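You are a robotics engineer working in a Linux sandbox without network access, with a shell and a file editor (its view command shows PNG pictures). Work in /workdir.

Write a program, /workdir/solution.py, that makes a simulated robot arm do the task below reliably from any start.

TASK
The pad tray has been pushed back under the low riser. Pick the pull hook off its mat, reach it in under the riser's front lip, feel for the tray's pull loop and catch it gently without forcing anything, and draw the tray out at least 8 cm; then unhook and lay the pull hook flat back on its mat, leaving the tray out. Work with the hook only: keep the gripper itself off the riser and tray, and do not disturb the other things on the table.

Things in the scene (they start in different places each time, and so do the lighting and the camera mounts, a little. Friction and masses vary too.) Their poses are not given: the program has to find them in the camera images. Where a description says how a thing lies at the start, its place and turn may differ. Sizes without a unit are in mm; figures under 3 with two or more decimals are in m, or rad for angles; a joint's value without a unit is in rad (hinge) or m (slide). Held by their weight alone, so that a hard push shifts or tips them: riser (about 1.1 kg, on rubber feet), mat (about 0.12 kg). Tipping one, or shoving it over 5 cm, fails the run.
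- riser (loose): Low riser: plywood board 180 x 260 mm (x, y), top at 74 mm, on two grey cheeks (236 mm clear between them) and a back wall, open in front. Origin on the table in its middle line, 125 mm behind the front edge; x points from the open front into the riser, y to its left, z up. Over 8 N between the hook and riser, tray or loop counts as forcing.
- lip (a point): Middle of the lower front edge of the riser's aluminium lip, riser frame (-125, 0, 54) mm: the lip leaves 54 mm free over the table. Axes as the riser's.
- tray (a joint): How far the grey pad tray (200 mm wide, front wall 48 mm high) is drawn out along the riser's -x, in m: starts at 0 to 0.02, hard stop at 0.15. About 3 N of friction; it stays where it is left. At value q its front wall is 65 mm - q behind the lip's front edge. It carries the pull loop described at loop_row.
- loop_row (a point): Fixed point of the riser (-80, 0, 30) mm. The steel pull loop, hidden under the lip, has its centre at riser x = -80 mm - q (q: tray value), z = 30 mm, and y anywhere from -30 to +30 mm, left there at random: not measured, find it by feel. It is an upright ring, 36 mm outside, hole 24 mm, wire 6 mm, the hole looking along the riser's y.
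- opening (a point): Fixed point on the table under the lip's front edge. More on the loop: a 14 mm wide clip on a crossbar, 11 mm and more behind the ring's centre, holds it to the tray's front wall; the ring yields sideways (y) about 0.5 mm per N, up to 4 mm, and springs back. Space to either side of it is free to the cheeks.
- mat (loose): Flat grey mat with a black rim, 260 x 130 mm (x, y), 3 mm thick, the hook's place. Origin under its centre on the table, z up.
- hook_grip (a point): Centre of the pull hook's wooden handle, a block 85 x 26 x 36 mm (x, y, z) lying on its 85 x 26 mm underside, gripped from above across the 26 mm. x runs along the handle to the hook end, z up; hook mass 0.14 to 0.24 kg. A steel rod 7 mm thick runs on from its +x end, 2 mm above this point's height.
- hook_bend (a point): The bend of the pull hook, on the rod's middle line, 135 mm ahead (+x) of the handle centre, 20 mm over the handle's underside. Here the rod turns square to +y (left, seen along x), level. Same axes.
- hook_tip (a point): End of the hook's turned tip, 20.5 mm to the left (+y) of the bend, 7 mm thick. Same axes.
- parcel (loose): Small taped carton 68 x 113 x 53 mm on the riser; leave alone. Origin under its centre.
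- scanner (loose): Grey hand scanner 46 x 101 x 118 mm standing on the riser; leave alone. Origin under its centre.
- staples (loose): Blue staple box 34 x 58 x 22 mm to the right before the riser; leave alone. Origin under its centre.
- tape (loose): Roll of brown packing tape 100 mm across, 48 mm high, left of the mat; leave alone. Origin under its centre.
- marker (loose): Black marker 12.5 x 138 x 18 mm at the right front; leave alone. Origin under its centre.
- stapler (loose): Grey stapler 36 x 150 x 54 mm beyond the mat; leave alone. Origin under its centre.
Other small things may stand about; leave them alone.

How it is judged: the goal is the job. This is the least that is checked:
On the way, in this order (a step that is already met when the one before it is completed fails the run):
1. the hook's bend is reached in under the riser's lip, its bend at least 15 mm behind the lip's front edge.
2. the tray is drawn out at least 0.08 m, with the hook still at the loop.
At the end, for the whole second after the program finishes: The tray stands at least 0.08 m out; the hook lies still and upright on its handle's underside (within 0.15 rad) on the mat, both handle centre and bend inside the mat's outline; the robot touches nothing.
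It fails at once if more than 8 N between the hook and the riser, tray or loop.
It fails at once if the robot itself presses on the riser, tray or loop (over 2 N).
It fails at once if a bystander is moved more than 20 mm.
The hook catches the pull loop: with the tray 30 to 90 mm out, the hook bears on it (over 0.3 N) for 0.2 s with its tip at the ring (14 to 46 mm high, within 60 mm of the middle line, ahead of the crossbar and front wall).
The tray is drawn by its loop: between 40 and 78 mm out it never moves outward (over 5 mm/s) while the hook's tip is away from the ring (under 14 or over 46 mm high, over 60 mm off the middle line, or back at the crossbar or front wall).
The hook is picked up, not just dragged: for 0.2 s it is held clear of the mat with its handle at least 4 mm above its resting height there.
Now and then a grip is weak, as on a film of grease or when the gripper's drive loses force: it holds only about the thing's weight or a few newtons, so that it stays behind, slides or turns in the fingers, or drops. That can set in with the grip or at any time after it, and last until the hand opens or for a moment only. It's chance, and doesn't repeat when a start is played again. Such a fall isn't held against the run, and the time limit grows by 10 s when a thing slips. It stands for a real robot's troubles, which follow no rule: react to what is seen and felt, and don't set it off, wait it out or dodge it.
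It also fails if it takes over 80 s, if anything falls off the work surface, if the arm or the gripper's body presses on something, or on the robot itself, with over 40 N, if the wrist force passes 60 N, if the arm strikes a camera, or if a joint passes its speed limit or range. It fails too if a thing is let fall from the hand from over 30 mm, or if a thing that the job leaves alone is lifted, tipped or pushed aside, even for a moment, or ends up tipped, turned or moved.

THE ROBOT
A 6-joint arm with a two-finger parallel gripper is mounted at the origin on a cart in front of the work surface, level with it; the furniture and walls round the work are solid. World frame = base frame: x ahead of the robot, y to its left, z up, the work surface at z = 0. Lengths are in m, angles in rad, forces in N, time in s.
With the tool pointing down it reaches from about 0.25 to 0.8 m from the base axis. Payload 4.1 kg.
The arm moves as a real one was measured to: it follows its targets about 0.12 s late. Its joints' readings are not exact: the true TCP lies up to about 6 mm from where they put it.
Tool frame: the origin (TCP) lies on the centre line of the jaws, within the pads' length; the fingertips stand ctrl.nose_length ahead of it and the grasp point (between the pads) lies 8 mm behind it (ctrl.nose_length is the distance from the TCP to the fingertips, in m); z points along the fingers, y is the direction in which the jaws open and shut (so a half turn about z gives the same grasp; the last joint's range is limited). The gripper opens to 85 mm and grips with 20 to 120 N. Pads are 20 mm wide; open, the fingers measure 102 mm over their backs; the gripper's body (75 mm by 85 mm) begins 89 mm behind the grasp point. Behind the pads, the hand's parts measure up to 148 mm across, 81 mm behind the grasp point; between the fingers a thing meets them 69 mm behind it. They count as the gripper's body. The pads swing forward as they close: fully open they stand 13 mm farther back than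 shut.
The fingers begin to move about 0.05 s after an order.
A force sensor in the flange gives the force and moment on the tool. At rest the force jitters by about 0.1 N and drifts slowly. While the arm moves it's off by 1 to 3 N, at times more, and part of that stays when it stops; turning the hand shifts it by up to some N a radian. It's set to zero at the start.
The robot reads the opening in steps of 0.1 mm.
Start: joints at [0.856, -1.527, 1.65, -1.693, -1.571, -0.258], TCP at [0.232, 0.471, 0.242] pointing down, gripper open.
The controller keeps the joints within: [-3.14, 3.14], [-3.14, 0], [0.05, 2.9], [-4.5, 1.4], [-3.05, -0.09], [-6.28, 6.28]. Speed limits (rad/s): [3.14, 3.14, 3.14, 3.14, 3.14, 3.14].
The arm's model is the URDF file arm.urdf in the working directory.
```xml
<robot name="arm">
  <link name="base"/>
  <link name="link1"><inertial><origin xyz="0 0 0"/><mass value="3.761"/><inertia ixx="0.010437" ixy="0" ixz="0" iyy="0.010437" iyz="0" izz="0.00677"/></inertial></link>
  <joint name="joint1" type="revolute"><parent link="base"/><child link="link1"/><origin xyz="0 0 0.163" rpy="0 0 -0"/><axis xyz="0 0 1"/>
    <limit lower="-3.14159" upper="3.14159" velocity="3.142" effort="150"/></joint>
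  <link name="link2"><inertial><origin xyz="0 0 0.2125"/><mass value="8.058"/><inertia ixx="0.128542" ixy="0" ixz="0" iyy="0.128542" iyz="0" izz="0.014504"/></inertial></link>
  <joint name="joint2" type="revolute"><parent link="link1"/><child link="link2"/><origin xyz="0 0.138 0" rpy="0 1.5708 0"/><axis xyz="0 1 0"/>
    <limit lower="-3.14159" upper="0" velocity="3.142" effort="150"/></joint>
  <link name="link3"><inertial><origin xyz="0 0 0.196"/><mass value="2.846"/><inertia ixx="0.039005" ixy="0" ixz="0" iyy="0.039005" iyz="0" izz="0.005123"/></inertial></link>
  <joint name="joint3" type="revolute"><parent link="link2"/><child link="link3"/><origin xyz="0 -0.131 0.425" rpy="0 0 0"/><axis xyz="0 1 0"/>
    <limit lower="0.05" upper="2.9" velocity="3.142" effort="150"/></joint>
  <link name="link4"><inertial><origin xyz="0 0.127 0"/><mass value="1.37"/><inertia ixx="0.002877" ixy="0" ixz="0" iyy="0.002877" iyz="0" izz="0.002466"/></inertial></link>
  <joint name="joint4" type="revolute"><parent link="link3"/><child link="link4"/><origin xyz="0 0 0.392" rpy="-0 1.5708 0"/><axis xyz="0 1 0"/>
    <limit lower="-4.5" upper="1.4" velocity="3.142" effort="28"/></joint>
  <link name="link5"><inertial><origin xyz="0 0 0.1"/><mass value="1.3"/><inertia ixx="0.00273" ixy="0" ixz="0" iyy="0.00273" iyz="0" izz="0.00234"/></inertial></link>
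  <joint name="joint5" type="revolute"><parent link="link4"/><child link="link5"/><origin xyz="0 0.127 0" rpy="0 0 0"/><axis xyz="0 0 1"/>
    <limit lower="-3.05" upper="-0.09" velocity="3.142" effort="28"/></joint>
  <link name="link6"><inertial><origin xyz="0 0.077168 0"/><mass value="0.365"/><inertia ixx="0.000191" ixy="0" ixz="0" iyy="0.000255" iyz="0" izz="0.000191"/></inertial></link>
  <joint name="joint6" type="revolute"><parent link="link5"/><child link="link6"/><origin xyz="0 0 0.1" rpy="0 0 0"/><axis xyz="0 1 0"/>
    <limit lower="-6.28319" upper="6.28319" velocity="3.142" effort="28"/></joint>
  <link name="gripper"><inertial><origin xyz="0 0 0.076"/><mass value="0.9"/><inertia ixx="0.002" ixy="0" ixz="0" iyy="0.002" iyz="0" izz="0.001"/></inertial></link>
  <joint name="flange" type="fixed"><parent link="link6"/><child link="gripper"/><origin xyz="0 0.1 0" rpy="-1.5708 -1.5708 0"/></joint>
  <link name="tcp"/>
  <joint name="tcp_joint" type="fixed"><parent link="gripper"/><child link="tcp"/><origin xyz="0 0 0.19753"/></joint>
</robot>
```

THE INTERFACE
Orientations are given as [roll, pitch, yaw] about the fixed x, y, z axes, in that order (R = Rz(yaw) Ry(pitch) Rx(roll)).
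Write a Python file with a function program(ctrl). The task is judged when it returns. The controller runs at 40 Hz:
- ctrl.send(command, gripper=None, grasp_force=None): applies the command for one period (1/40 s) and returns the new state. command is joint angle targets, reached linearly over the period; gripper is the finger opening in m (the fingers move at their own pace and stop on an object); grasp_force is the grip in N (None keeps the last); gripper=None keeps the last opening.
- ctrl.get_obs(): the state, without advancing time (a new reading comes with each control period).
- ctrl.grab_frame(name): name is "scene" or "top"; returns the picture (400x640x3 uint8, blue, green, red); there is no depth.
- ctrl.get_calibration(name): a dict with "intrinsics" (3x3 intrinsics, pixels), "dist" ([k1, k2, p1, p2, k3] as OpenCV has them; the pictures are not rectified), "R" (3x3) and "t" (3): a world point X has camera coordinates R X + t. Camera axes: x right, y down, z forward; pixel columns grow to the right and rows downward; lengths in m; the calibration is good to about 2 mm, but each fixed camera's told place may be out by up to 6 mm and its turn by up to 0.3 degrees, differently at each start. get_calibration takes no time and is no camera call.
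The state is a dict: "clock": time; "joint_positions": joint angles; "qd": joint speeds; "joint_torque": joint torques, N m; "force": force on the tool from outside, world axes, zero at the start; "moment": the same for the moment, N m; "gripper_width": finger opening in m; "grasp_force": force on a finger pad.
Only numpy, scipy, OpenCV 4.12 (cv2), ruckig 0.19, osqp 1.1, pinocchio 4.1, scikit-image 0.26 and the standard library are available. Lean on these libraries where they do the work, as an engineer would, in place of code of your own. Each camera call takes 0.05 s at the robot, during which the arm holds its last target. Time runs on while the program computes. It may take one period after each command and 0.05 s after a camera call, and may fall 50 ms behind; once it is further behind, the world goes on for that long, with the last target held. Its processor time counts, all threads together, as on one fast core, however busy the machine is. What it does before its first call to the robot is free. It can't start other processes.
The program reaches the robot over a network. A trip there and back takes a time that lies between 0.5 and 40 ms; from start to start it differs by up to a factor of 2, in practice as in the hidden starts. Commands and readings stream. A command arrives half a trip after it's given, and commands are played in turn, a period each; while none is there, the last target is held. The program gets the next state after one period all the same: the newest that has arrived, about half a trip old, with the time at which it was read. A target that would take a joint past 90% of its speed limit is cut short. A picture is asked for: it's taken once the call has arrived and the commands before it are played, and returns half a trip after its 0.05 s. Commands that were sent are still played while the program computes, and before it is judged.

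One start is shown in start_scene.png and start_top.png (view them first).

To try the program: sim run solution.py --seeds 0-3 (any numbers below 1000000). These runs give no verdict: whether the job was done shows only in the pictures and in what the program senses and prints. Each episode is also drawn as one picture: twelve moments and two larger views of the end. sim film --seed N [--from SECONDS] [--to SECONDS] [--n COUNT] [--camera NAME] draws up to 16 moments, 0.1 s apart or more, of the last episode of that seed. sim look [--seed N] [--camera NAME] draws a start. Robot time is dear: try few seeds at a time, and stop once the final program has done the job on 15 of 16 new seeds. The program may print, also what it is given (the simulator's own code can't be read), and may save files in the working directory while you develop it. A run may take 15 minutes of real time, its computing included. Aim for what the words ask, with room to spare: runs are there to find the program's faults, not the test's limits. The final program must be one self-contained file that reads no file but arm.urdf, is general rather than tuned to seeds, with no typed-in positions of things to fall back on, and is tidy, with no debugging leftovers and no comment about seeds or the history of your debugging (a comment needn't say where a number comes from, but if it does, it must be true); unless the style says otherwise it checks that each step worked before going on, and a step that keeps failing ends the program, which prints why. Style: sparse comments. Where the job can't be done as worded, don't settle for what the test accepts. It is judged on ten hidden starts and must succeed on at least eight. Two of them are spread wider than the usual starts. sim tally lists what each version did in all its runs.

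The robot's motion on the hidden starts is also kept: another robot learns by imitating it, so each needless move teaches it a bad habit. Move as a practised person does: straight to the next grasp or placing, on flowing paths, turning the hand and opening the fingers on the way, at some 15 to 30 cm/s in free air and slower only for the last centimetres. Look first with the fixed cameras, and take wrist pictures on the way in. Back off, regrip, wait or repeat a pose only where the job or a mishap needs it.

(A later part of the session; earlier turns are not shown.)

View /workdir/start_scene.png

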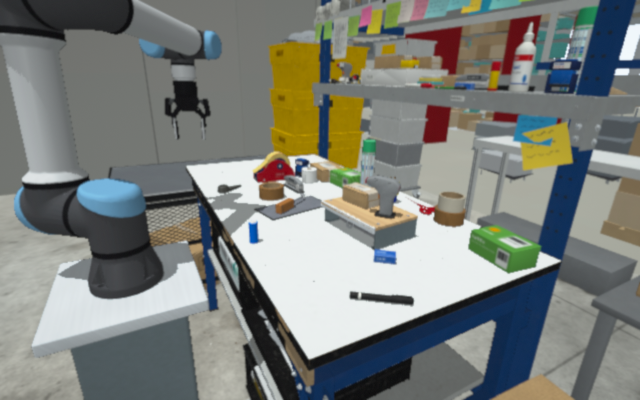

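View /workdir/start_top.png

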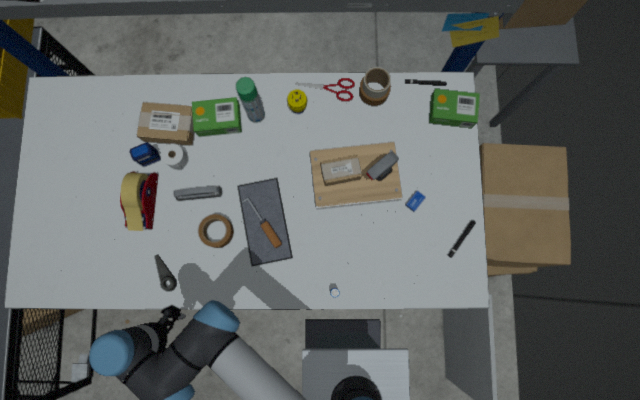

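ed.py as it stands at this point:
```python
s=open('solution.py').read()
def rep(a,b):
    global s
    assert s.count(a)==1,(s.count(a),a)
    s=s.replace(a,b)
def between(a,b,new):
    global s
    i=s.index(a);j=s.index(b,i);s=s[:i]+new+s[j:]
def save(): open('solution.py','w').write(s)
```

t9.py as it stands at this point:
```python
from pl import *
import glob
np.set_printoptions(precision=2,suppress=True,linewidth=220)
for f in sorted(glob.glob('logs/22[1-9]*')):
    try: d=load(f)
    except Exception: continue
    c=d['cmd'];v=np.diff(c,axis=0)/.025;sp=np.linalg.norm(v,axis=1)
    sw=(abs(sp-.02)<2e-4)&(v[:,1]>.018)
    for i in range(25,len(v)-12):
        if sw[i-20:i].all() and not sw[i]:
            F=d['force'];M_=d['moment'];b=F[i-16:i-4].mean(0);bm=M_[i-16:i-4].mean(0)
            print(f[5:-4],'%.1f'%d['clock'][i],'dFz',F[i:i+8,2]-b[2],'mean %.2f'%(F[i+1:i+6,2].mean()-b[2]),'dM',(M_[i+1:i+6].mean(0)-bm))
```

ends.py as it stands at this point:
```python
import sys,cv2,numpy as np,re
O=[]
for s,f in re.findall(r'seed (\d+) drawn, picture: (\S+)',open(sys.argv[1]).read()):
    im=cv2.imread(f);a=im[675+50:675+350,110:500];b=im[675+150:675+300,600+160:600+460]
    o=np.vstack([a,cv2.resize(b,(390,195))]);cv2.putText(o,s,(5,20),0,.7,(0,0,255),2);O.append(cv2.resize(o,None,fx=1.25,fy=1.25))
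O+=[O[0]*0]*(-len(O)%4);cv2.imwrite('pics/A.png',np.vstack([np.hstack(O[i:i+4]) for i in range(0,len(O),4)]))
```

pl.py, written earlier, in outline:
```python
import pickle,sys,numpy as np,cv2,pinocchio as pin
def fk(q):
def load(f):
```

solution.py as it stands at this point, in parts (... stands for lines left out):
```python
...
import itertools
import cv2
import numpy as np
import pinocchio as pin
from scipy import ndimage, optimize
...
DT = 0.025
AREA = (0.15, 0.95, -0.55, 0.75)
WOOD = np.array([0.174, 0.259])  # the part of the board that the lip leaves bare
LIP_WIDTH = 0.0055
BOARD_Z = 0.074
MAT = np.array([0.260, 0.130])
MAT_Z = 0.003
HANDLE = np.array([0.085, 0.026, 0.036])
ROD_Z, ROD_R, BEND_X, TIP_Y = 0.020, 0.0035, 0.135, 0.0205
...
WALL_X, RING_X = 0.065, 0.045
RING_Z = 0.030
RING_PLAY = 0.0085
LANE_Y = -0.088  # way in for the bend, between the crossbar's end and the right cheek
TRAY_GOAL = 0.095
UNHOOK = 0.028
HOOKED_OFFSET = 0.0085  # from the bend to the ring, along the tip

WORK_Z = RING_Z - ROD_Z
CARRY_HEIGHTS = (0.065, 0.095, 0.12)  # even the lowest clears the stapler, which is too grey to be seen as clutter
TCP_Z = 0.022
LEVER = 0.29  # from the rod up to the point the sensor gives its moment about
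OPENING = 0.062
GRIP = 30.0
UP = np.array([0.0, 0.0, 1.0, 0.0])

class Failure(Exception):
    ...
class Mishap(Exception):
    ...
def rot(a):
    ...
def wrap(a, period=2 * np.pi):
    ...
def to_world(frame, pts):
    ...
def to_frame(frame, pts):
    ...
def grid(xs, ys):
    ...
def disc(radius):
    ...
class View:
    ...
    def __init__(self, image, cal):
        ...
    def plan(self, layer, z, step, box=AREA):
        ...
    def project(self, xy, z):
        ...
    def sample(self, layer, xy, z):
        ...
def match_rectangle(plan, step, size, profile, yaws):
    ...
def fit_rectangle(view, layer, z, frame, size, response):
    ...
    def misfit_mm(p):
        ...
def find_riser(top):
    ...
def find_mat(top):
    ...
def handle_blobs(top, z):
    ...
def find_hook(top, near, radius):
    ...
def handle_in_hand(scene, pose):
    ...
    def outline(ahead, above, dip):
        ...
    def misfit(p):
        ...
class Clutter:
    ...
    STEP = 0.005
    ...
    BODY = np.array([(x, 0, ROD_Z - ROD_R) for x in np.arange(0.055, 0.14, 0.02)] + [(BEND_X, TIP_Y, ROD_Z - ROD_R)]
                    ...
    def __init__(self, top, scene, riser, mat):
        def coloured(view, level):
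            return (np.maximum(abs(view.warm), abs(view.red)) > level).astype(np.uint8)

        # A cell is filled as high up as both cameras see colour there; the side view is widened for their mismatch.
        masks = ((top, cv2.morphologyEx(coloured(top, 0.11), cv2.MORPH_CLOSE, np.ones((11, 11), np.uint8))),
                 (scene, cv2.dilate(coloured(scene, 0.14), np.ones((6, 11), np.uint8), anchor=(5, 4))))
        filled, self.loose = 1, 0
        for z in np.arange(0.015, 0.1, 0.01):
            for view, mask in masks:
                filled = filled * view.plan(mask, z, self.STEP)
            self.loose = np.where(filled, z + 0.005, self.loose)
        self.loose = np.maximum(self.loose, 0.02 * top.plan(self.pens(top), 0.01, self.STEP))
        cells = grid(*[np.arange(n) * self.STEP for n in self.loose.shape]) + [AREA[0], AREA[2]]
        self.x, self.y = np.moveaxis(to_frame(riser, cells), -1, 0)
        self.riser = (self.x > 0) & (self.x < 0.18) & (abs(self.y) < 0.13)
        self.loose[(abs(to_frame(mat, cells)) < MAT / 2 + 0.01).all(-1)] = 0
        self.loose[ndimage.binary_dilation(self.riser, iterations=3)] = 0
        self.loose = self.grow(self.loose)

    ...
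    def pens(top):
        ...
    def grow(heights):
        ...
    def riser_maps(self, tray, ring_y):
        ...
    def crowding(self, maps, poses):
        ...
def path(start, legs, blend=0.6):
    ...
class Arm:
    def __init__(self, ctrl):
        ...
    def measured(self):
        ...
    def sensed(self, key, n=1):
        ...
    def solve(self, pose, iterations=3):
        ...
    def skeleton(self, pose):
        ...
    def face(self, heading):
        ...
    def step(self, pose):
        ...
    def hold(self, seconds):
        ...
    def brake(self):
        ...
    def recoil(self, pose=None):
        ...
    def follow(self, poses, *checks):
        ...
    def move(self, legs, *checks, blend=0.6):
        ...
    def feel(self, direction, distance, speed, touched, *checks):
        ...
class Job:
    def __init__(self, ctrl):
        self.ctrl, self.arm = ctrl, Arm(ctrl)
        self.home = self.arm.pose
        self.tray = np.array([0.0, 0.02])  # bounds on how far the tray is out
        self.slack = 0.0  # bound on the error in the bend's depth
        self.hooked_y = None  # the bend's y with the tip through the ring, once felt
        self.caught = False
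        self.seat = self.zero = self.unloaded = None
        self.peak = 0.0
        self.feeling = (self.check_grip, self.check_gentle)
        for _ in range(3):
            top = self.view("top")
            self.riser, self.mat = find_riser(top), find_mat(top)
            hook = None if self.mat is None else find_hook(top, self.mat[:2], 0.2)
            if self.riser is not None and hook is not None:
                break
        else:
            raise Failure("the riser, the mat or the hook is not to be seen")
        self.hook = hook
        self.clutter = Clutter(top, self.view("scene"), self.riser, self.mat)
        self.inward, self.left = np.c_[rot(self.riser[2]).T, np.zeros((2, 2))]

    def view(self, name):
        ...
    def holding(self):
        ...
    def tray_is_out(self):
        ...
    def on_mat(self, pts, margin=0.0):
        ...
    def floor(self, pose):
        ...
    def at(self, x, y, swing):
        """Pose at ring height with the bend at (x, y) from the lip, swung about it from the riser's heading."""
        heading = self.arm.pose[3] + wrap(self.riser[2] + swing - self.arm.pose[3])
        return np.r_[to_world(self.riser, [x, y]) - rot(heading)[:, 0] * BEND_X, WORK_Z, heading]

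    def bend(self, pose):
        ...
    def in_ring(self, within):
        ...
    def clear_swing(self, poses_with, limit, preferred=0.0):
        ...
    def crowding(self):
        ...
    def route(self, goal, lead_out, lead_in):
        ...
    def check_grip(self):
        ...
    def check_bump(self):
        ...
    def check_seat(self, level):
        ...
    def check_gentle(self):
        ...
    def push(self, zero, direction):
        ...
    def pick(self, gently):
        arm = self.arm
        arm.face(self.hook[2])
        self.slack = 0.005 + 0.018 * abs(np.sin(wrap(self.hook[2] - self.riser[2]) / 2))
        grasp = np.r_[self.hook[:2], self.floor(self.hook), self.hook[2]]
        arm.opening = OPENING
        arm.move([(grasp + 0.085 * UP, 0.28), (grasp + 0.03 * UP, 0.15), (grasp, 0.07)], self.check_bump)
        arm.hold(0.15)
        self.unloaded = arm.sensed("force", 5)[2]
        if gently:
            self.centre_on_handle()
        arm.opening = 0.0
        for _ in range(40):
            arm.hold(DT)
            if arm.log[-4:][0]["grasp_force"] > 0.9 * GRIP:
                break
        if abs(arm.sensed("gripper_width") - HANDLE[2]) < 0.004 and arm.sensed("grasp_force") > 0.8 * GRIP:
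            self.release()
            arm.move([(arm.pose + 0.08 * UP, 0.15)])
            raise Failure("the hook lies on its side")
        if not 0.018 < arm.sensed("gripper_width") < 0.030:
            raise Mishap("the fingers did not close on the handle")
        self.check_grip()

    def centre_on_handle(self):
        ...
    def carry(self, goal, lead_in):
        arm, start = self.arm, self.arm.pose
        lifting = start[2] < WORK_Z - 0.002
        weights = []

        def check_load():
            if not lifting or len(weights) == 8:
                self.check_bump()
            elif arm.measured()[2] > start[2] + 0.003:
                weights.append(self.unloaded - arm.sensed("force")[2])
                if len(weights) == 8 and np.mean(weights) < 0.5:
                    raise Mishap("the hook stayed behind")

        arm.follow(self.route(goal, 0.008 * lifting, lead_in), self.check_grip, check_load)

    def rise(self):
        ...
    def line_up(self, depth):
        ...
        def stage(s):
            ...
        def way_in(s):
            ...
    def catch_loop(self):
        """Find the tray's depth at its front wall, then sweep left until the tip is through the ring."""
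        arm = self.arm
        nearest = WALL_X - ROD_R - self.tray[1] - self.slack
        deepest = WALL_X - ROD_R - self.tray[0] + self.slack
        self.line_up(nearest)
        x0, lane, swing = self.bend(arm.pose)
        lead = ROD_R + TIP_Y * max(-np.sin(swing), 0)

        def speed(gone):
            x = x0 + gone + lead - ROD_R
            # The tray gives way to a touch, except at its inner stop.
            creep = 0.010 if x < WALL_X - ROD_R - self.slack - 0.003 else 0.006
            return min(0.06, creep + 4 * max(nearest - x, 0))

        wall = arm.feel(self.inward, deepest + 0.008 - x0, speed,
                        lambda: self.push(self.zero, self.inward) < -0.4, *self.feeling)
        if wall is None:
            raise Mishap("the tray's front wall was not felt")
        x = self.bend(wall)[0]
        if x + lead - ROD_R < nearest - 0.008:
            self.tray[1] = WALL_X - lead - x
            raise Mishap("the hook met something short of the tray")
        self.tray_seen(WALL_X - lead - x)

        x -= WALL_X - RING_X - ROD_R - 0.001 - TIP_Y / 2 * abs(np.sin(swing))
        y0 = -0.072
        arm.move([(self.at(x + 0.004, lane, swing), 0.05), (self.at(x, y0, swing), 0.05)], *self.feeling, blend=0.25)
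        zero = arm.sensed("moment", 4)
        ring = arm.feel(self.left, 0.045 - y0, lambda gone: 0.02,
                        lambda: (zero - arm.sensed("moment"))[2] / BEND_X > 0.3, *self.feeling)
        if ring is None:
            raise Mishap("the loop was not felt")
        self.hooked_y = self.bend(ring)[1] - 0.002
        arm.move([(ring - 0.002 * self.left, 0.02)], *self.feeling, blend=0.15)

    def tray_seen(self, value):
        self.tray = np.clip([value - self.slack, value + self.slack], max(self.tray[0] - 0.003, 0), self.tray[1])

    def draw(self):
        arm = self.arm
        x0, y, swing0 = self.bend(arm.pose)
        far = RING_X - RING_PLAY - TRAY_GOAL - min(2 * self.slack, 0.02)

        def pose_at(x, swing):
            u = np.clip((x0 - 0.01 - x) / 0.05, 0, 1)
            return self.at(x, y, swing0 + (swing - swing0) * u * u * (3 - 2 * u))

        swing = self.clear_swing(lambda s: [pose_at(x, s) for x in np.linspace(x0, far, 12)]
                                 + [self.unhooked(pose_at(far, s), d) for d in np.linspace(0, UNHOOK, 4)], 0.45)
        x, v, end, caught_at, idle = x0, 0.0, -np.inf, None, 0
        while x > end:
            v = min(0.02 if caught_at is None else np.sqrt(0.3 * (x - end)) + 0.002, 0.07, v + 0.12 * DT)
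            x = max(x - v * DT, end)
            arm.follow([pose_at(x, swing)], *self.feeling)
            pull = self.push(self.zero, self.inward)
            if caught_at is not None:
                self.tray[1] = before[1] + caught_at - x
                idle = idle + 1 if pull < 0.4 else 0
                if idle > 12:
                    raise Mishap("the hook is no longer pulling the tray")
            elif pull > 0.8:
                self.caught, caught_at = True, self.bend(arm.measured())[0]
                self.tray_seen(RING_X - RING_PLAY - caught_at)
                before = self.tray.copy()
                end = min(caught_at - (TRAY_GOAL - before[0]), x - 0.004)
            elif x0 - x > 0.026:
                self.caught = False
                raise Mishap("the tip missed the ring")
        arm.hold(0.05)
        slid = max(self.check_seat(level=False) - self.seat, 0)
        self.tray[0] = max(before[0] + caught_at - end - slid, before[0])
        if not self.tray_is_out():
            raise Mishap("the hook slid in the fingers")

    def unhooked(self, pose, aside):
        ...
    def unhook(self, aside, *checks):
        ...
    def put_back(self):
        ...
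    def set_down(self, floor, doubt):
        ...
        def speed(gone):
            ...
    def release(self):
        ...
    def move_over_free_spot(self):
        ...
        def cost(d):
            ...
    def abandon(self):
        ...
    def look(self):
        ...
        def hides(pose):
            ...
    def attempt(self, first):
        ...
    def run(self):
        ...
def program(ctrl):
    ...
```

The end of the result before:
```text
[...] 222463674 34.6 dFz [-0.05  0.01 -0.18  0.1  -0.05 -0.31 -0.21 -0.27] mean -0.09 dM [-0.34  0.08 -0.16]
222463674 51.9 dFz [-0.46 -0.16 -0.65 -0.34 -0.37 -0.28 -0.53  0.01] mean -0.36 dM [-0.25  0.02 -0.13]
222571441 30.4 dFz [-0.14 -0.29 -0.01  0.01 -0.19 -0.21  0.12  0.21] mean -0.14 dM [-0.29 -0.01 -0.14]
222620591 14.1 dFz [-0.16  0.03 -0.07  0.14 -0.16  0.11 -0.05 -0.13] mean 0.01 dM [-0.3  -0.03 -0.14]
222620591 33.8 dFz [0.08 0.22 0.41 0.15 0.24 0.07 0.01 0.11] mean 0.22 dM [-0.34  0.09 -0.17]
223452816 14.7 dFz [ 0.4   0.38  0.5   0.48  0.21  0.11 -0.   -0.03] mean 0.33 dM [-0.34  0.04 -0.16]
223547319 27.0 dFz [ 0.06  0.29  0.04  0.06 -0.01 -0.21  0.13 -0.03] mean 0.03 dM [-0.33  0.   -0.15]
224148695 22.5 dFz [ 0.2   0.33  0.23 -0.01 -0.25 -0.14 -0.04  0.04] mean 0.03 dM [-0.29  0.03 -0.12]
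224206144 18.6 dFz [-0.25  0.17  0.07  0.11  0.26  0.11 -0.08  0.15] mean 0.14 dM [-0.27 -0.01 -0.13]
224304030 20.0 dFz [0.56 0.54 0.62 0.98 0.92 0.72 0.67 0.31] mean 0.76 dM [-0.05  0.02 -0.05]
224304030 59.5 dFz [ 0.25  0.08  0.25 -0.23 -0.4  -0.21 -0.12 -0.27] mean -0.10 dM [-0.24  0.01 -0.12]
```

```bash
cd /workdir; python3 - <<'E'
from ed import *
rep("0.02 * top.plan(self.pens","0.018 * top.plan(self.pens")
rep("* BEND_X, WORK_Z, heading]","* BEND_X, WORK_Z + self.trim, heading]")
rep("        self.caught = False\n        self.seat","        self.trim = 0.0  # felt correction to the ring's height\n        self.caught = False\n        self.seat")
rep("        arm.face(self.hook[2])\n","        arm.face(self.hook[2])\n        self.trim = 0.0\n")
between("        x -= WALL_X - RING_X - ROD_R","    def tray_seen",'''        x -= WALL_X - RING_X - ROD_R - TIP_Y / 2 * max(np.sin(swing), 0)
        arm.move([(self.at(x + 0.004, lane, swing), 0.05), (self.at(x, -0.072, swing), 0.05)],
                 *self.feeling, blend=0.25)
        self.thread_ring()

    def thread_ring(self):
        """Sweep left until the rod meets the ring; a tip that grazes the wire is steered into the hole."""
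        arm = self.arm
        zero = arm.sensed("moment", 4)
        for _ in range(3):
            ring = arm.feel(self.left, 0.045 - self.bend(arm.pose)[1], lambda gone: 0.02,
                            lambda: (zero - arm.sensed("moment"))[2] / BEND_X > 0.3, *self.feeling)
            if ring is None:
                raise Mishap("the loop was not felt")
            n = len(arm.log)
            self.hooked_y = self.bend(ring)[1] - 0.002
            arm.move([(ring - 0.002 * self.left, 0.02)], *self.feeling, blend=0.15)
            free, touch = arm.log[n - 18:n - 6], arm.log[n - 1:n + 4]
            lift = np.mean([obs["force"][2] for obs in touch]) - np.mean([obs["force"][2] for obs in free])
            side = (zero[2] - np.mean([obs["moment"][2] for obs in touch])) / BEND_X
            if abs(lift) < max(0.55, 0.9 * side):
                return
            self.trim += np.copysign(0.004, lift)
            arm.move([(arm.pose + np.copysign(0.004, lift) * UP, 0.02)], *self.feeling, blend=0.2)
        raise Mishap("the tip keeps meeting the ring's wire")

''')
rep("""                idle = idle + 1 if pull < 0.4 else 0
""","""                idle = idle + 1 if pull < 0.4 else 0
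                self.caught |= not idle and caught_at - x > 0.015
""")
rep("self.caught, caught_at = True, self.bend","caught_at = self.bend")
rep("""        arm.hold(0.05)
        slid""","""        self.caught = True
        arm.hold(0.05)
        slid""")
save()
E
awk 'length>120{print FILENAME": "FNR}' solution.py; python3 mock.py 4 30 | tail -2 | cut -c1-150
for p in "178 -0.0075" "201 0.009"; do set -- $p; (cat solution.py log.py; cat <<E
_p=Job.line_up;_n=[0]
def _lu(s,*a):
    if not _n[0]: s.trim=$2
    _n[0]+=1; return _p(s,*a)
Job.line_up=_lu
_trace(Job,'thread_ring',lambda s,a,r:s.trim)
E
) > devf.py; sim run devf.py --seeds $1-$1 | sed 's/np.float64//g;s/np.int64//g;s/array//g' | grep -v -e swing -e route; done; python3 t9.py | tail -5
```

```text
0.030 t=5.3/25.5 [ 0.498 -0.002  0.078] -0.013 done: tray 95 to 105 mm out, hook on its mat,['carry', 'catch_loop'][-0. -0. -0.]
gap quantiles [0.006 0.017 0.018 0.022 0.026] max qd,q6,q3 [1.924 4.062 2.547]
seed 178: ran (31.14 s, 0.05 s of it while the program computed)
  peaks (forces smoothed over 0.04 s; joint_speed as a share of its limit): {'wrist_N': 12.0, 'joint_speed': 0.18}
  printed:
      0.00 __init__ (([ 0.6039, -0.1353,  0.0795]), ([0.4656, 0.3194, 0.1449]), ([0.4215, 0.3028, 0.6801]))
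      3.14 pick ((0.024505), ([0.4215, 0.3028, 0.003 , 0.6801]))
      seat [ 0.0049 -0.0057 -0.0139]
      13.28 tray_seen ((0.001), ([0.    , 0.0113]))
      19.88 thread_ring -0.0034999999999999996
      19.88 catch_loop [ 0.044   0.0131 -0.    ]
      20.38 tray_seen ((-0.0012), ([0.    , 0.0092]))
      seat [ 0.0041 -0.0045 -0.0228]
      22.06 draw [0.095  0.1042]
      27.64 set_down (True, ([0.4198, 0.3128, 0.0041, 0.1449]))
      29.67 look (([0.4166, 0.3148, 0.1392]), ([-0.0492,  0.0025]))
    done: tray 95 to 104 mm out, hook on its mat, at most 4.1 N felt at the tray
    LOG logs/224444541.pkl
seed 178 drawn, picture: /workdir/pics/film_64_178.png
1 run
seed 201: ran (25.6 s, 0.05 s of it while the program computed)
  peaks (forces smoothed over 0.04 s; joint_speed as a share of its limit): {'wrist_N': 12.01, 'joint_speed': 0.28}
  printed:
      0.00 __init__ (([ 0.6437, -0.0973,  0.0285]), ([0.433 , 0.2443, 0.0232]), ([ 0.3825,  0.2537, -0.4268]))
      3.24 pick ((0.024505), ([ 0.3825,  0.2537,  0.003 , -0.4268]))
      seat [0.0016 0.0015 0.013 ]
      11.93 tray_seen ((0.0035), ([0.    , 0.0125]))
      14.71 thread_ring 0.009
      14.71 catch_loop [ 0.0415 -0.0444  0.    ]
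      15.18 tray_seen ((0.0006), ([0.    , 0.0097]))
      seat [0.0015 0.0016 0.0197]
      16.86 draw [0.095  0.1047]
      22.05 set_down (True, ([0.3867, 0.2432, 0.0035, 0.0232]))
      24.10 look (([0.3877, 0.2464, 0.0116]), ([-0.0452,  0.0031]))
    done: tray 95 to 105 mm out, hook on its mat, at most 2.7 N felt at the tray
    LOG logs/224466524.pkl
seed 201 drawn, picture: /workdir/pics/film_65_201.png
1 run
224304030 20.0 dFz [0.56 0.54 0.62 0.98 0.92 0.72 0.67 0.31] mean 0.76 dM [-0.05  0.02 -0.05]
224304030 59.5 dFz [ 0.25  0.08  0.25 -0.23 -0.4  -0.21 -0.12 -0.27] mean -0.10 dM [-0.24  0.01 -0.12]
224444541 18.0 dFz [0.56 0.45 0.83 0.97 0.57 0.44 0.17 0.09] mean 0.65 dM [ 0.02 -0.1  -0.03]
224444541 19.6 dFz [-0.42 -0.11  0.1   0.32 -0.01  0.08  0.06  0.13] mean 0.08 dM [-0.36 -0.01 -0.18]
224466524 14.4 dFz [-0.14  0.02  0.17  0.05  0.1   0.11  0.03 -0.07] mean 0.09 dM [-0.32  0.01 -0.15]
```

```bash
cd /workdir; python3 - <<'E'
from ed import *
rep("WORK_Z = RING_Z - ROD_Z\n","WORK_Z = RING_Z - ROD_Z + 0.002  # with an allowance for the tip hanging low\n")
rep("lifting = start[2] < WORK_Z - 0.002","lifting = start[2] < WORK_Z + self.trim - 0.004")
save()
E
sed -i 's/p\[2\]<.036/p[2]<.04/' mock.py; python3 mock.py 5 30 | tail -2 | cut -c1-150; sim run solution.py --seeds 5000-5007 | tee b1.txt | grep -v -e drawn -e printed; python3 ends.py b1.txt; sim tally | tail -1
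```

View /workdir/pics/A.png

```text
0.030 t=5.4/23.6 [0.512 0.035 0.127] -0.018 done: tray 95 to 106 mm out, hook on its mat,['carry', 'catch_loop'][ 0.05  0.05 -0.  ]
gap quantiles [0.004 0.015 0.019 0.024 0.028] max qd,q6,q3 [2.095 4.034 2.578]
seed 5000: ran (39.37 s, 0.07 s of it while the program computed)
  peaks (forces smoothed over 0.04 s; joint_speed as a share of its limit): {'wrist_N': 13.67, 'joint_speed': 0.21}
    3.5 s: the hook is slipping from the fingers
    9.9 s: the hook is slipping from the fingers
    done: tray 95 to 106 mm out, hook on its mat, at most 3.4 N felt at the tray
seed 5001: ran (26.37 s, 0.07 s of it while the program computed)
  peaks (forces smoothed over 0.04 s; joint_speed as a share of its limit): {'wrist_N': 9.79, 'joint_speed': 0.39}
    done: tray 95 to 107 mm out, hook on its mat, at most 3.5 N felt at the tray
seed 5002: ran (34.03 s, 0.07 s of it while the program computed)
  peaks (forces smoothed over 0.04 s; joint_speed as a share of its limit): {'wrist_N': 6.94, 'joint_speed': 0.35}
    3.5 s: the hook is slipping from the fingers
    done: tray 95 to 115 mm out, hook on its mat, at most 3.4 N felt at the tray
seed 5003: ran (30.53 s, 0.11 s of it while the program computed)
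  peaks (forces smoothed over 0.04 s; joint_speed as a share of its limit): {'wrist_N': 5.43, 'joint_speed': 0.59}
    done: tray 95 to 115 mm out, hook on its mat, at most 3.2 N felt at the tray
seed 5004: ran (23.91 s, 0.06 s of it while the program computed)
  peaks (forces smoothed over 0.04 s; joint_speed as a share of its limit): {'wrist_N': 10.22, 'joint_speed': 0.21}
    done: tray 95 to 107 mm out, hook on its mat, at most 3.6 N felt at the tray
seed 5005: ran (26.97 s, 0.06 s of it while the program computed)
  peaks (forces smoothed over 0.04 s; joint_speed as a share of its limit): {'wrist_N': 9.49, 'joint_speed': 0.58}
    done: tray 95 to 109 mm out, hook on its mat, at most 3.6 N felt at the tray
seed 5006: ran (24.77 s, 0.07 s of it while the program computed)
  peaks (forces smoothed over 0.04 s; joint_speed as a share of its limit): {'wrist_N': 8.58, 'joint_speed': 0.19}
    done: tray 95 to 109 mm out, hook on its mat, at most 3.1 N felt at the tray
seed 5007: ran (26.06 s, 0.07 s of it while the program computed)
  peaks (forces smoothed over 0.04 s; joint_speed as a share of its limit): {'wrist_N': 7.23, 'joint_speed': 0.21}
    done: tray 95 to 112 mm out, hook on its mat, at most 3.2 N felt at the tray
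8 run
version 20, solution.py as it stands: 8 runs, on seeds 5000-5007; peak wrist force 14 N, highest fall 0 mm, largest shift of a thing to be left alone 0 mm
```

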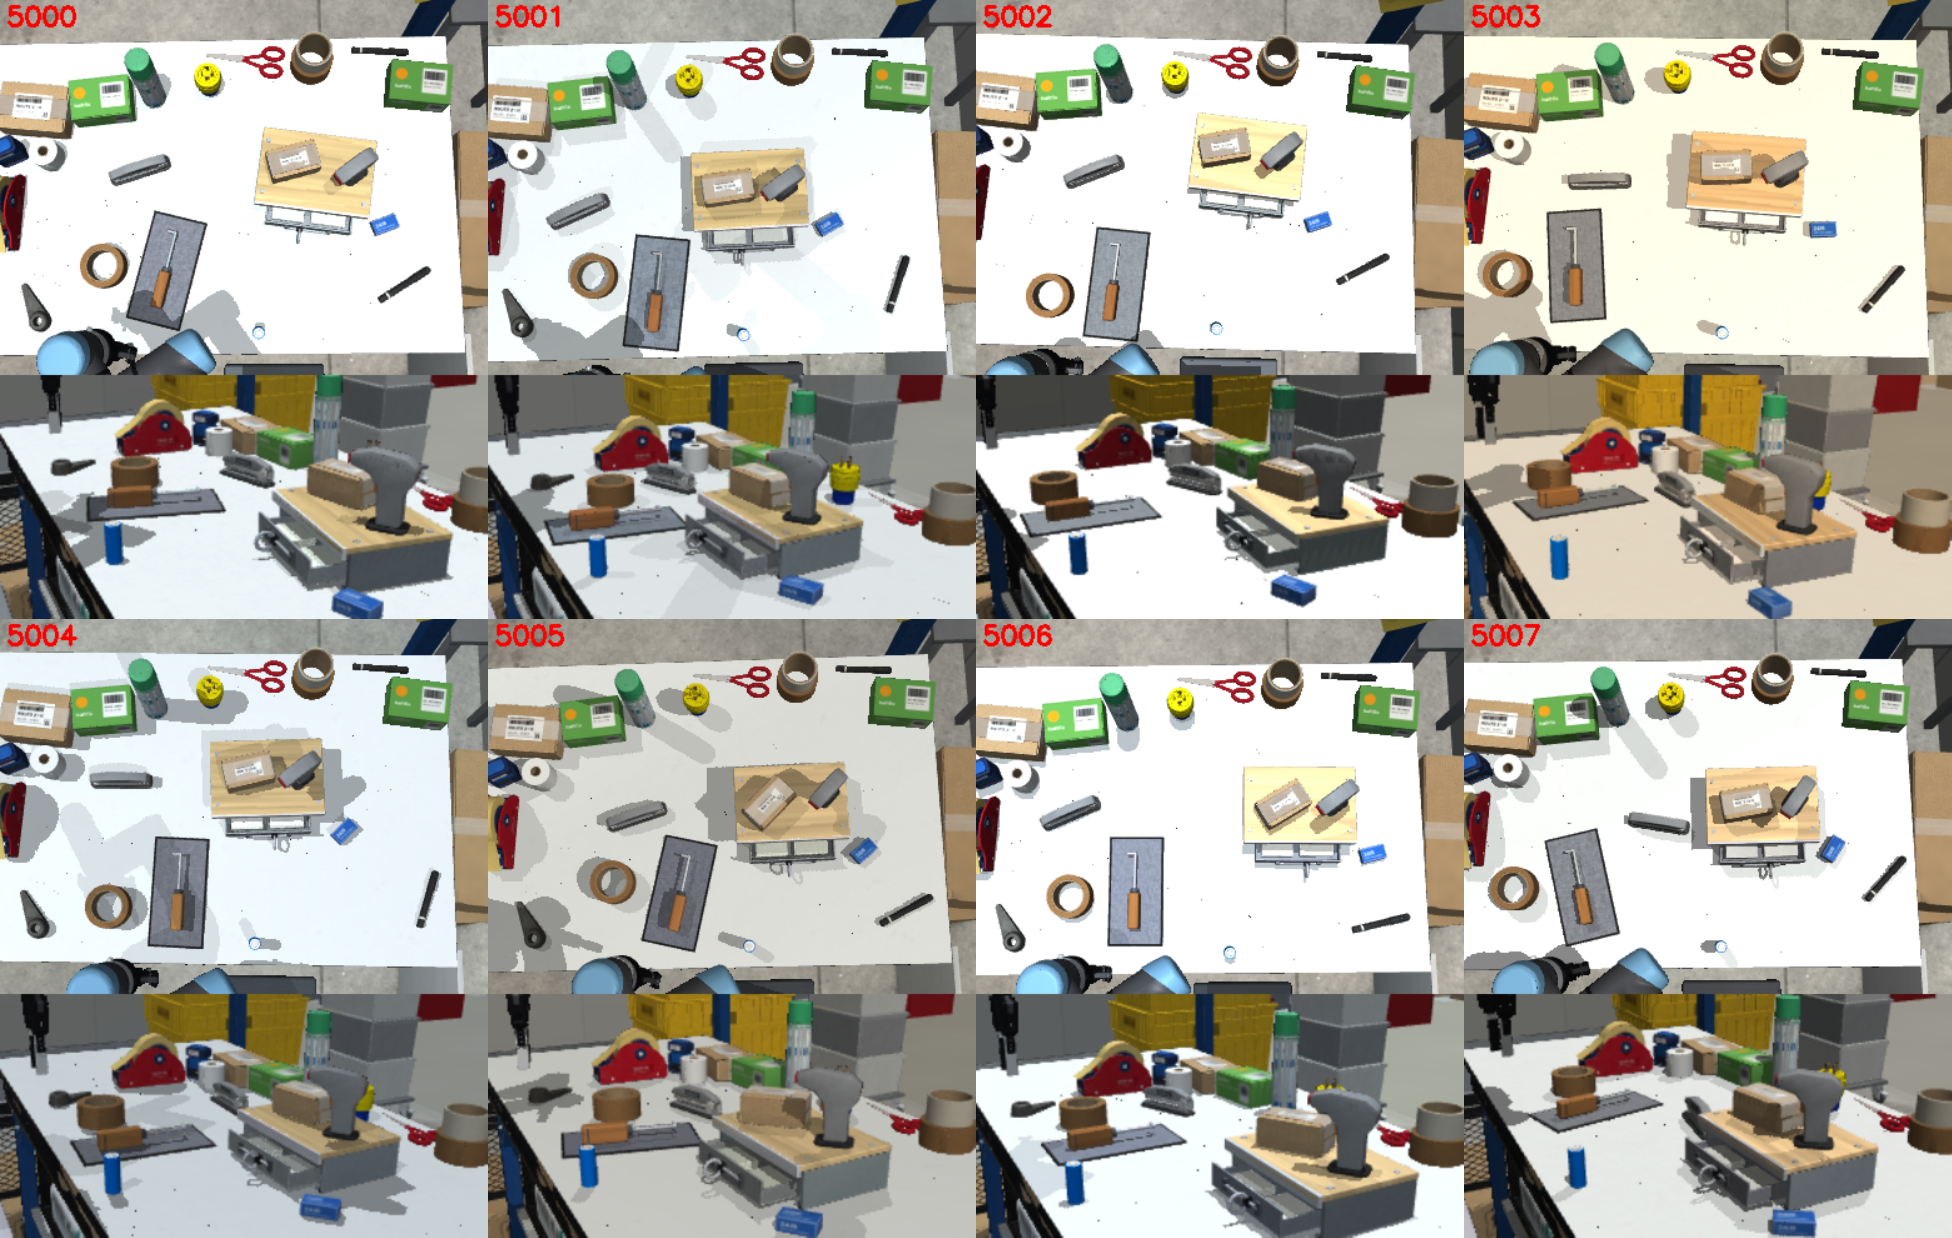

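```bash
cd /workdir; cat solution.py log.py > dev.py; sim run dev.py --seeds 5000-5000 | sed 's/np.float64//g;s/np.int64//g;s/array//g' | grep -v -e swing -e route; python3 - <<'E'
from pl import *
d=load('logs/224148695.pkl');s=(d['clock']>3.1)&(d['clock']<4.2);print('113 pad force at its slip',d['grasp_force'][s][::2].round())
E
sim run solution.py --seeds 5008-5015 | tee b2.txt | grep -v -e drawn -e printed; python3 ends.py b2.txt; sim tally | tail -3
```

View /workdir/pics/A.png

```text
seed 5000: ran (26.17 s, 0.06 s of it while the program computed)
  peaks (forces smoothed over 0.04 s; joint_speed as a share of its limit): {'wrist_N': 8.05, 'joint_speed': 0.21}
  printed:
      0.00 __init__ (([ 0.5971, -0.0611, -0.1438]), ([ 0.4709,  0.2732, -0.2483]), ([ 0.4305,  0.2646, -0.0756]))
      3.26 pick ((0.024505), ([ 0.4305,  0.2646,  0.003 , -0.0756]))
      seat [-0.0062 -0.0069 -0.0074]
      10.20 tray_seen ((0.0095), ([0.0039, 0.0152]))
      15.65 catch_loop [0.0355 0.0093 0.    ]
      16.25 tray_seen ((0.0094), ([0.0038, 0.015 ]))
      seat [-0.0063 -0.0077 -0.001 ]
      17.88 draw [0.095  0.1062]
      22.66 set_down (True, ([ 0.4261,  0.2846,  0.0037, -0.2483]))
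      24.68 look (([ 0.4255,  0.2844, -0.2552]), ([-0.0468, -0.0003]))
    done: tray 95 to 106 mm out, hook on its mat, at most 3.4 N felt at the tray
    LOG logs/224713575.pkl
seed 5000 drawn, picture: /workdir/pics/film_74_5000.png
1 run
113 pad force at its slip [32. 32. 32. 32. 31. 31. 31. 31. 29. 26. 26. 24. 23. 21. 18. 21. 34. 34.
 34. 34. 34. 34.]
seed 5008: ran (25.74 s, 0.07 s of it while the program computed)
  peaks (forces smoothed over 0.04 s; joint_speed as a share of its limit): {'wrist_N': 13.83, 'joint_speed': 0.21}
    21.9 s: bumped into something
    done: tray 95 to 99 mm out, hook on its mat, at most 4.4 N felt at the tray
seed 5009: ran (23.78 s, 0.07 s of it while the program computed)
  peaks (forces smoothed over 0.04 s; joint_speed as a share of its limit): {'wrist_N': 7.27, 'joint_speed': 0.29}
    done: tray 94 to 106 mm out, hook on its mat, at most 3.3 N felt at the tray
seed 5010: ran (46.13 s, 0.07 s of it while the program computed)
  peaks (forces smoothed over 0.04 s; joint_speed as a share of its limit): {'wrist_N': 9.72, 'joint_speed': 0.6}
    18.5 s: the tip missed the ring
    done: tray 95 to 105 mm out, hook on its mat, at most 3.1 N felt at the tray
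seed 5011: ran (25.46 s, 0.07 s of it while the program computed)
  peaks (forces smoothed over 0.04 s; joint_speed as a share of its limit): {'wrist_N': 7.16, 'joint_speed': 0.17}
    done: tray 95 to 109 mm out, hook on its mat, at most 4.1 N felt at the tray
seed 5012: ran (23.82 s, 0.07 s of it while the program computed)
  peaks (forces smoothed over 0.04 s; joint_speed as a share of its limit): {'wrist_N': 8.83, 'joint_speed': 0.2}
    done: tray 95 to 107 mm out, hook on its mat, at most 3.4 N felt at the tray
seed 5013: ran (27.25 s, 0.07 s of it while the program computed)
  peaks (forces smoothed over 0.04 s; joint_speed as a share of its limit): {'wrist_N': 8.03, 'joint_speed': 0.58}
    done: tray 95 to 109 mm out, hook on its mat, at most 3.2 N felt at the tray
seed 5014: ran (25.2 s, 0.07 s of it while the program computed)
  peaks (forces smoothed over 0.04 s; joint_speed as a share of its limit): {'wrist_N': 7.64, 'joint_speed': 0.58}
    done: tray 95 to 112 mm out, hook on its mat, at most 3.2 N felt at the tray
seed 5015: ran (26.9 s, 0.06 s of it while the program computed)
  peaks (forces smoothed over 0.04 s; joint_speed as a share of its limit): {'wrist_N': 5.77, 'joint_speed': 0.18}
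    done: tray 95 to 113 mm out, hook on its mat, at most 3.2 N felt at the tray
8 run
version 19, devf.py: 1 runs, on seeds 201; peak wrist force 12 N, highest fall 0 mm, largest shift of a thing to be left alone 0 mm
version 20, solution.py as it stands: 16 runs, on seeds 5000-5015; peak wrist force 14 N, highest fall 0 mm, largest shift of a thing to be left alone 0 mm
version 21, dev.py: 1 runs, on seeds 5000; peak wrist force 8 N, highest fall 0 mm, largest shift of a thing to be left alone 0 mm
```

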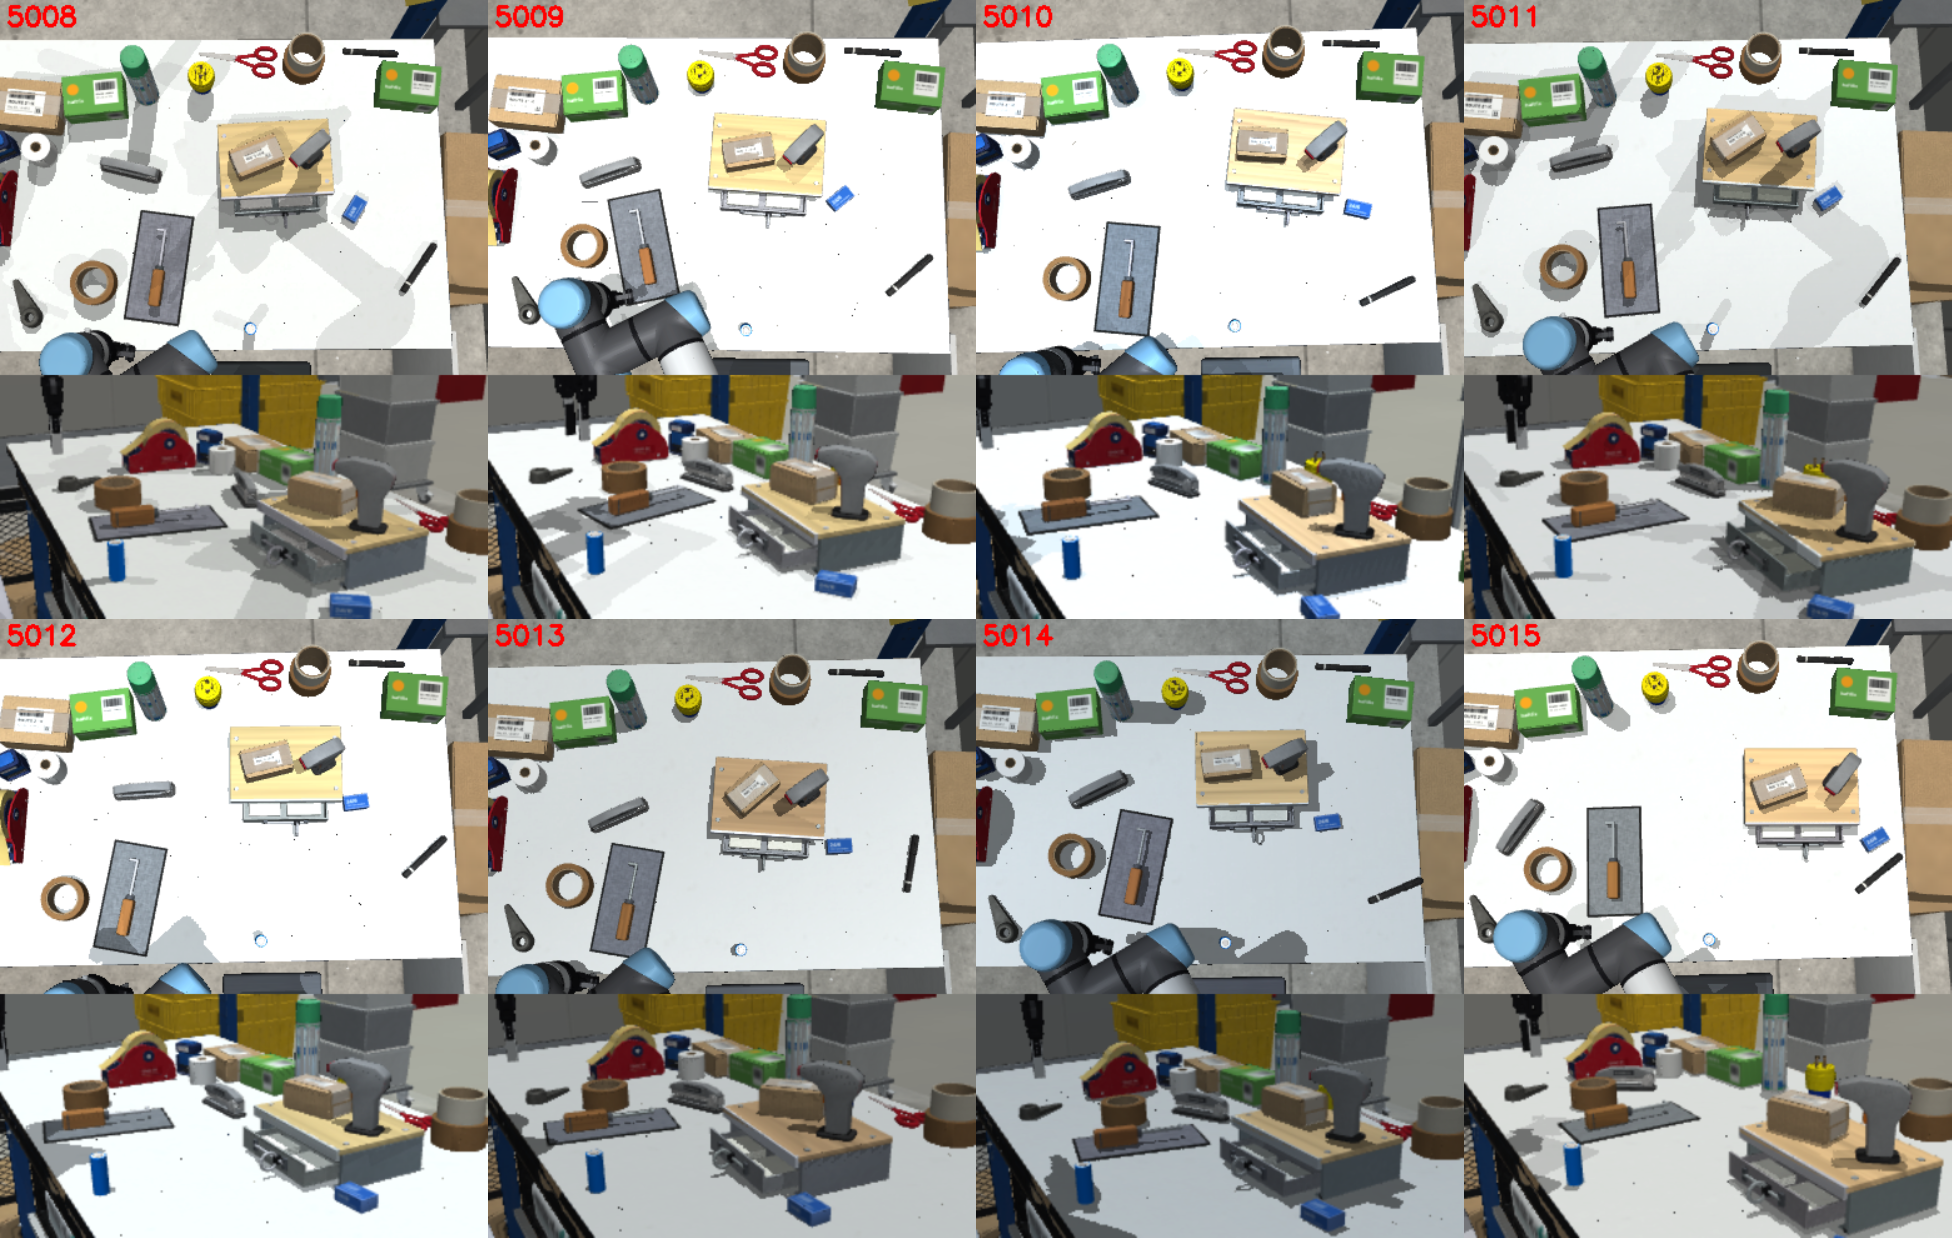

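```bash
cd /workdir; f=$(sim film --seed 5008 --from 20.9 --to 22.7 --n 4 --camera scene | awk '{print $2}'); python3 -c "
import cv2;i=cv2.imread('$f');cv2.imwrite('pics/Z.png',cv2.resize(i,None,fx=1.5,fy=1.5,interpolation=cv2.INTER_CUBIC))"; mkdir -p dev; mv $(ls *.py *.sh *.txt | grep -v '^solution.py$') data logs looks dev/; rm -rf __pycache__; ls; grep -n '#' solution.py; sim tally | grep 'as it stands'
```

View /workdir/pics/Z.png

```text
arm.urdf
dev
pics
solution.py
start_scene.png
start_top.png
17:WOOD = np.array([0.174, 0.259])  # the part of the board that the lip leaves bare
25:# Depths behind the lip's front edge with the tray right in.
29:LANE_Y = -0.088  # way in for the bend, between the crossbar's end and the right cheek
32:HOOKED_OFFSET = 0.0085  # from the bend to the ring, along the tip
34:WORK_Z = RING_Z - ROD_Z + 0.002  # with an allowance for the tip hanging low
35:CARRY_HEIGHTS = (0.065, 0.095, 0.12)  # even the lowest clears the stapler, which is too grey to be seen as clutter
37:LEVER = 0.29  # from the rod up to the point the sensor gives its moment about
75:# ---------------------------------------------------------------- vision
211:    rounding = 1.4  # pixels round the shrunken box
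235:        # Where the handle looks too small, something may stand in front of it.
247:    # Points on the underside of hook and hand, in the frame of a pose.
257:        # A cell is filled as high up as both cameras see colour there; the side view is widened for their mismatch.
300:# ---------------------------------------------------------------- motion
399:# ---------------------------------------------------------------- the job
405:        self.tray = np.array([0.0, 0.02])  # bounds on how far the tray is out
406:        self.slack = 0.0  # bound on the error in the bend's depth
407:        self.hooked_y = None  # the bend's y with the tip through the ring, once felt
408:        self.trim = 0.0  # felt correction to the ring's height
625:            # The tray gives way to a touch, except at its inner stop.
764:            # With its tip in the ring the hook comes to rest on the wire, a little above the table.
version 20, solution.py as it stands: 16 runs, on seeds 5000-5015; peak wrist force 14 N, highest fall 0 mm, largest shift of a thing to be left alone 0 mm
```

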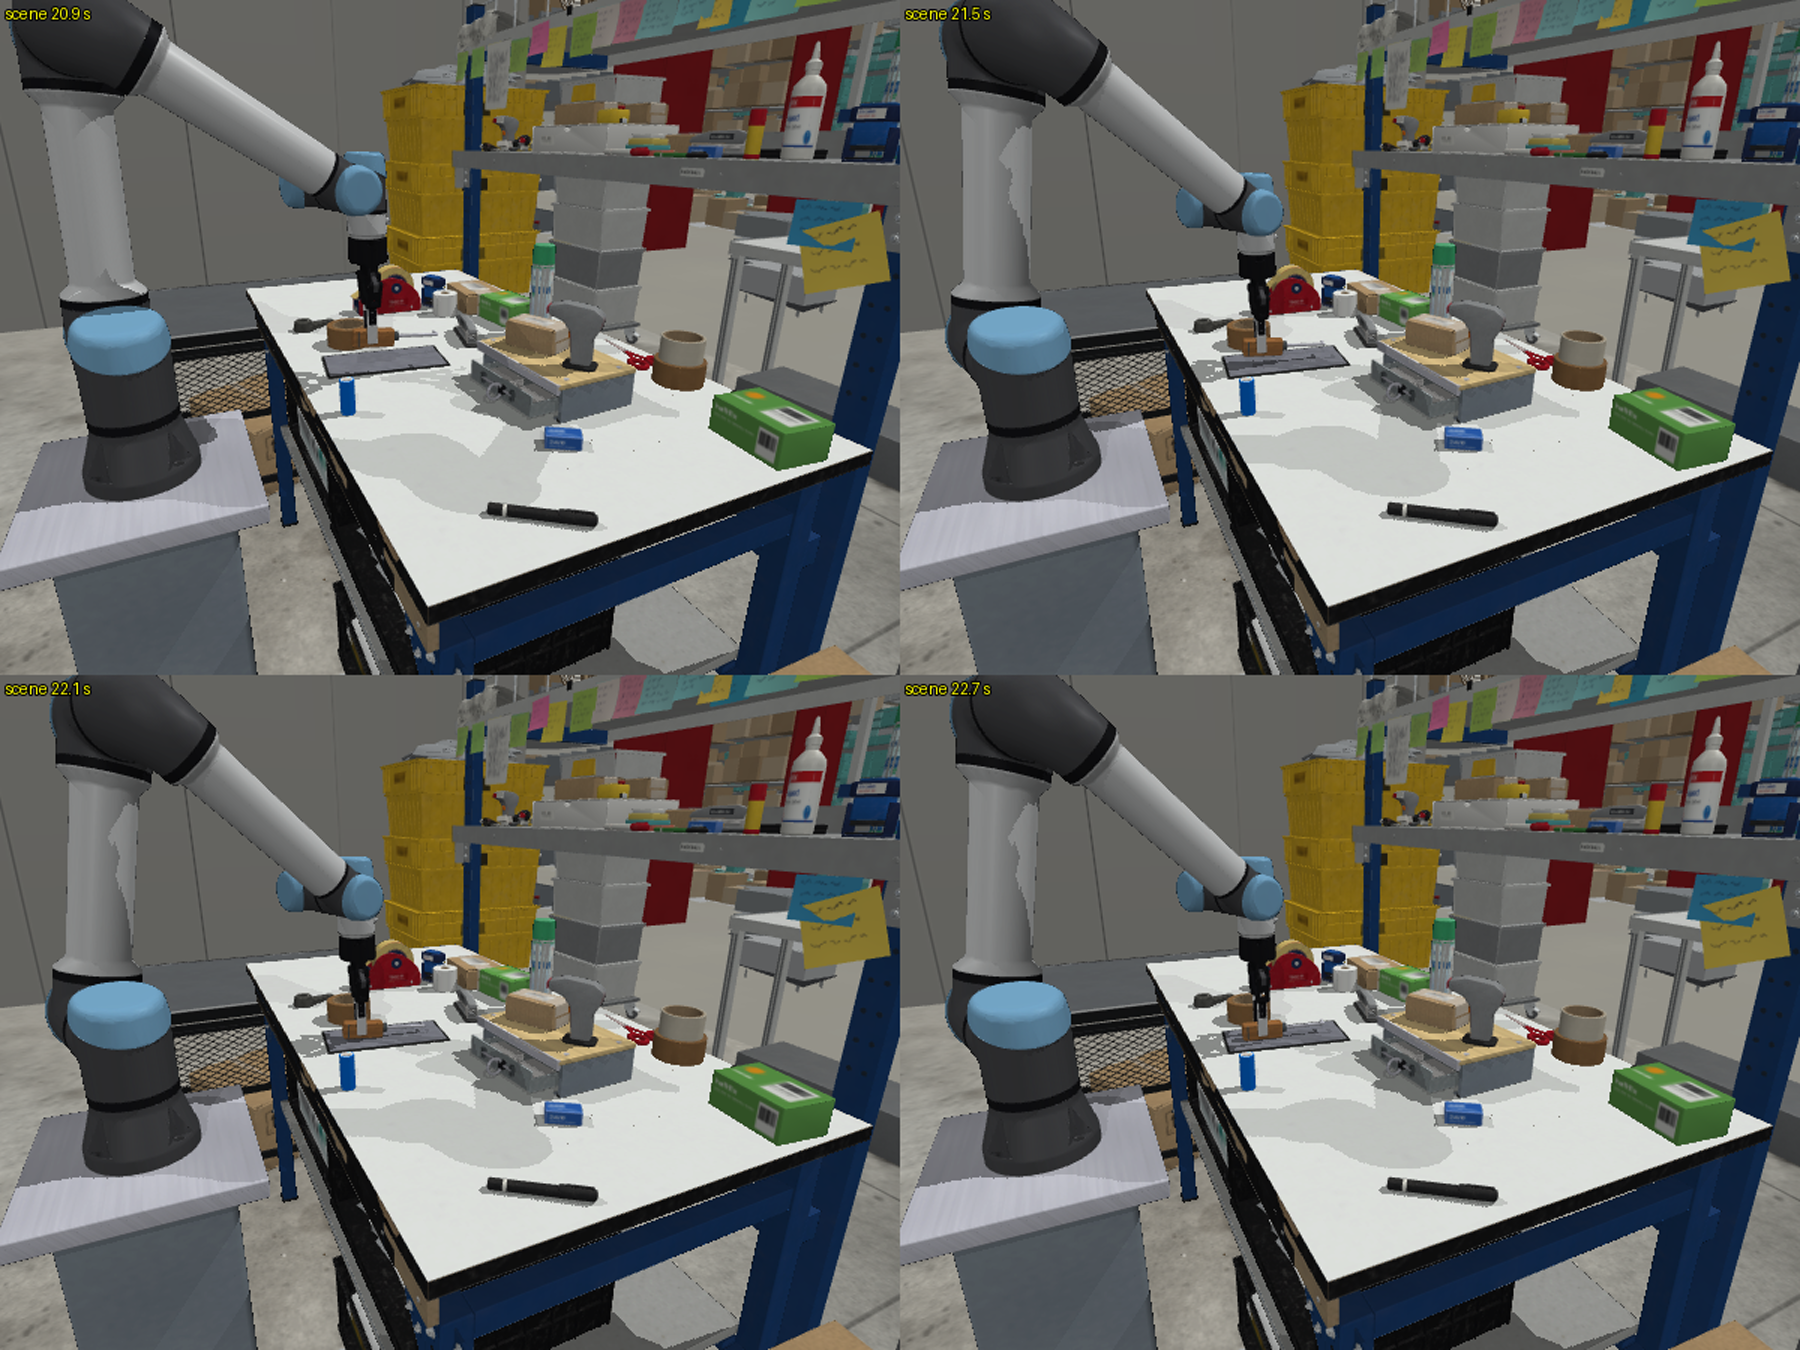

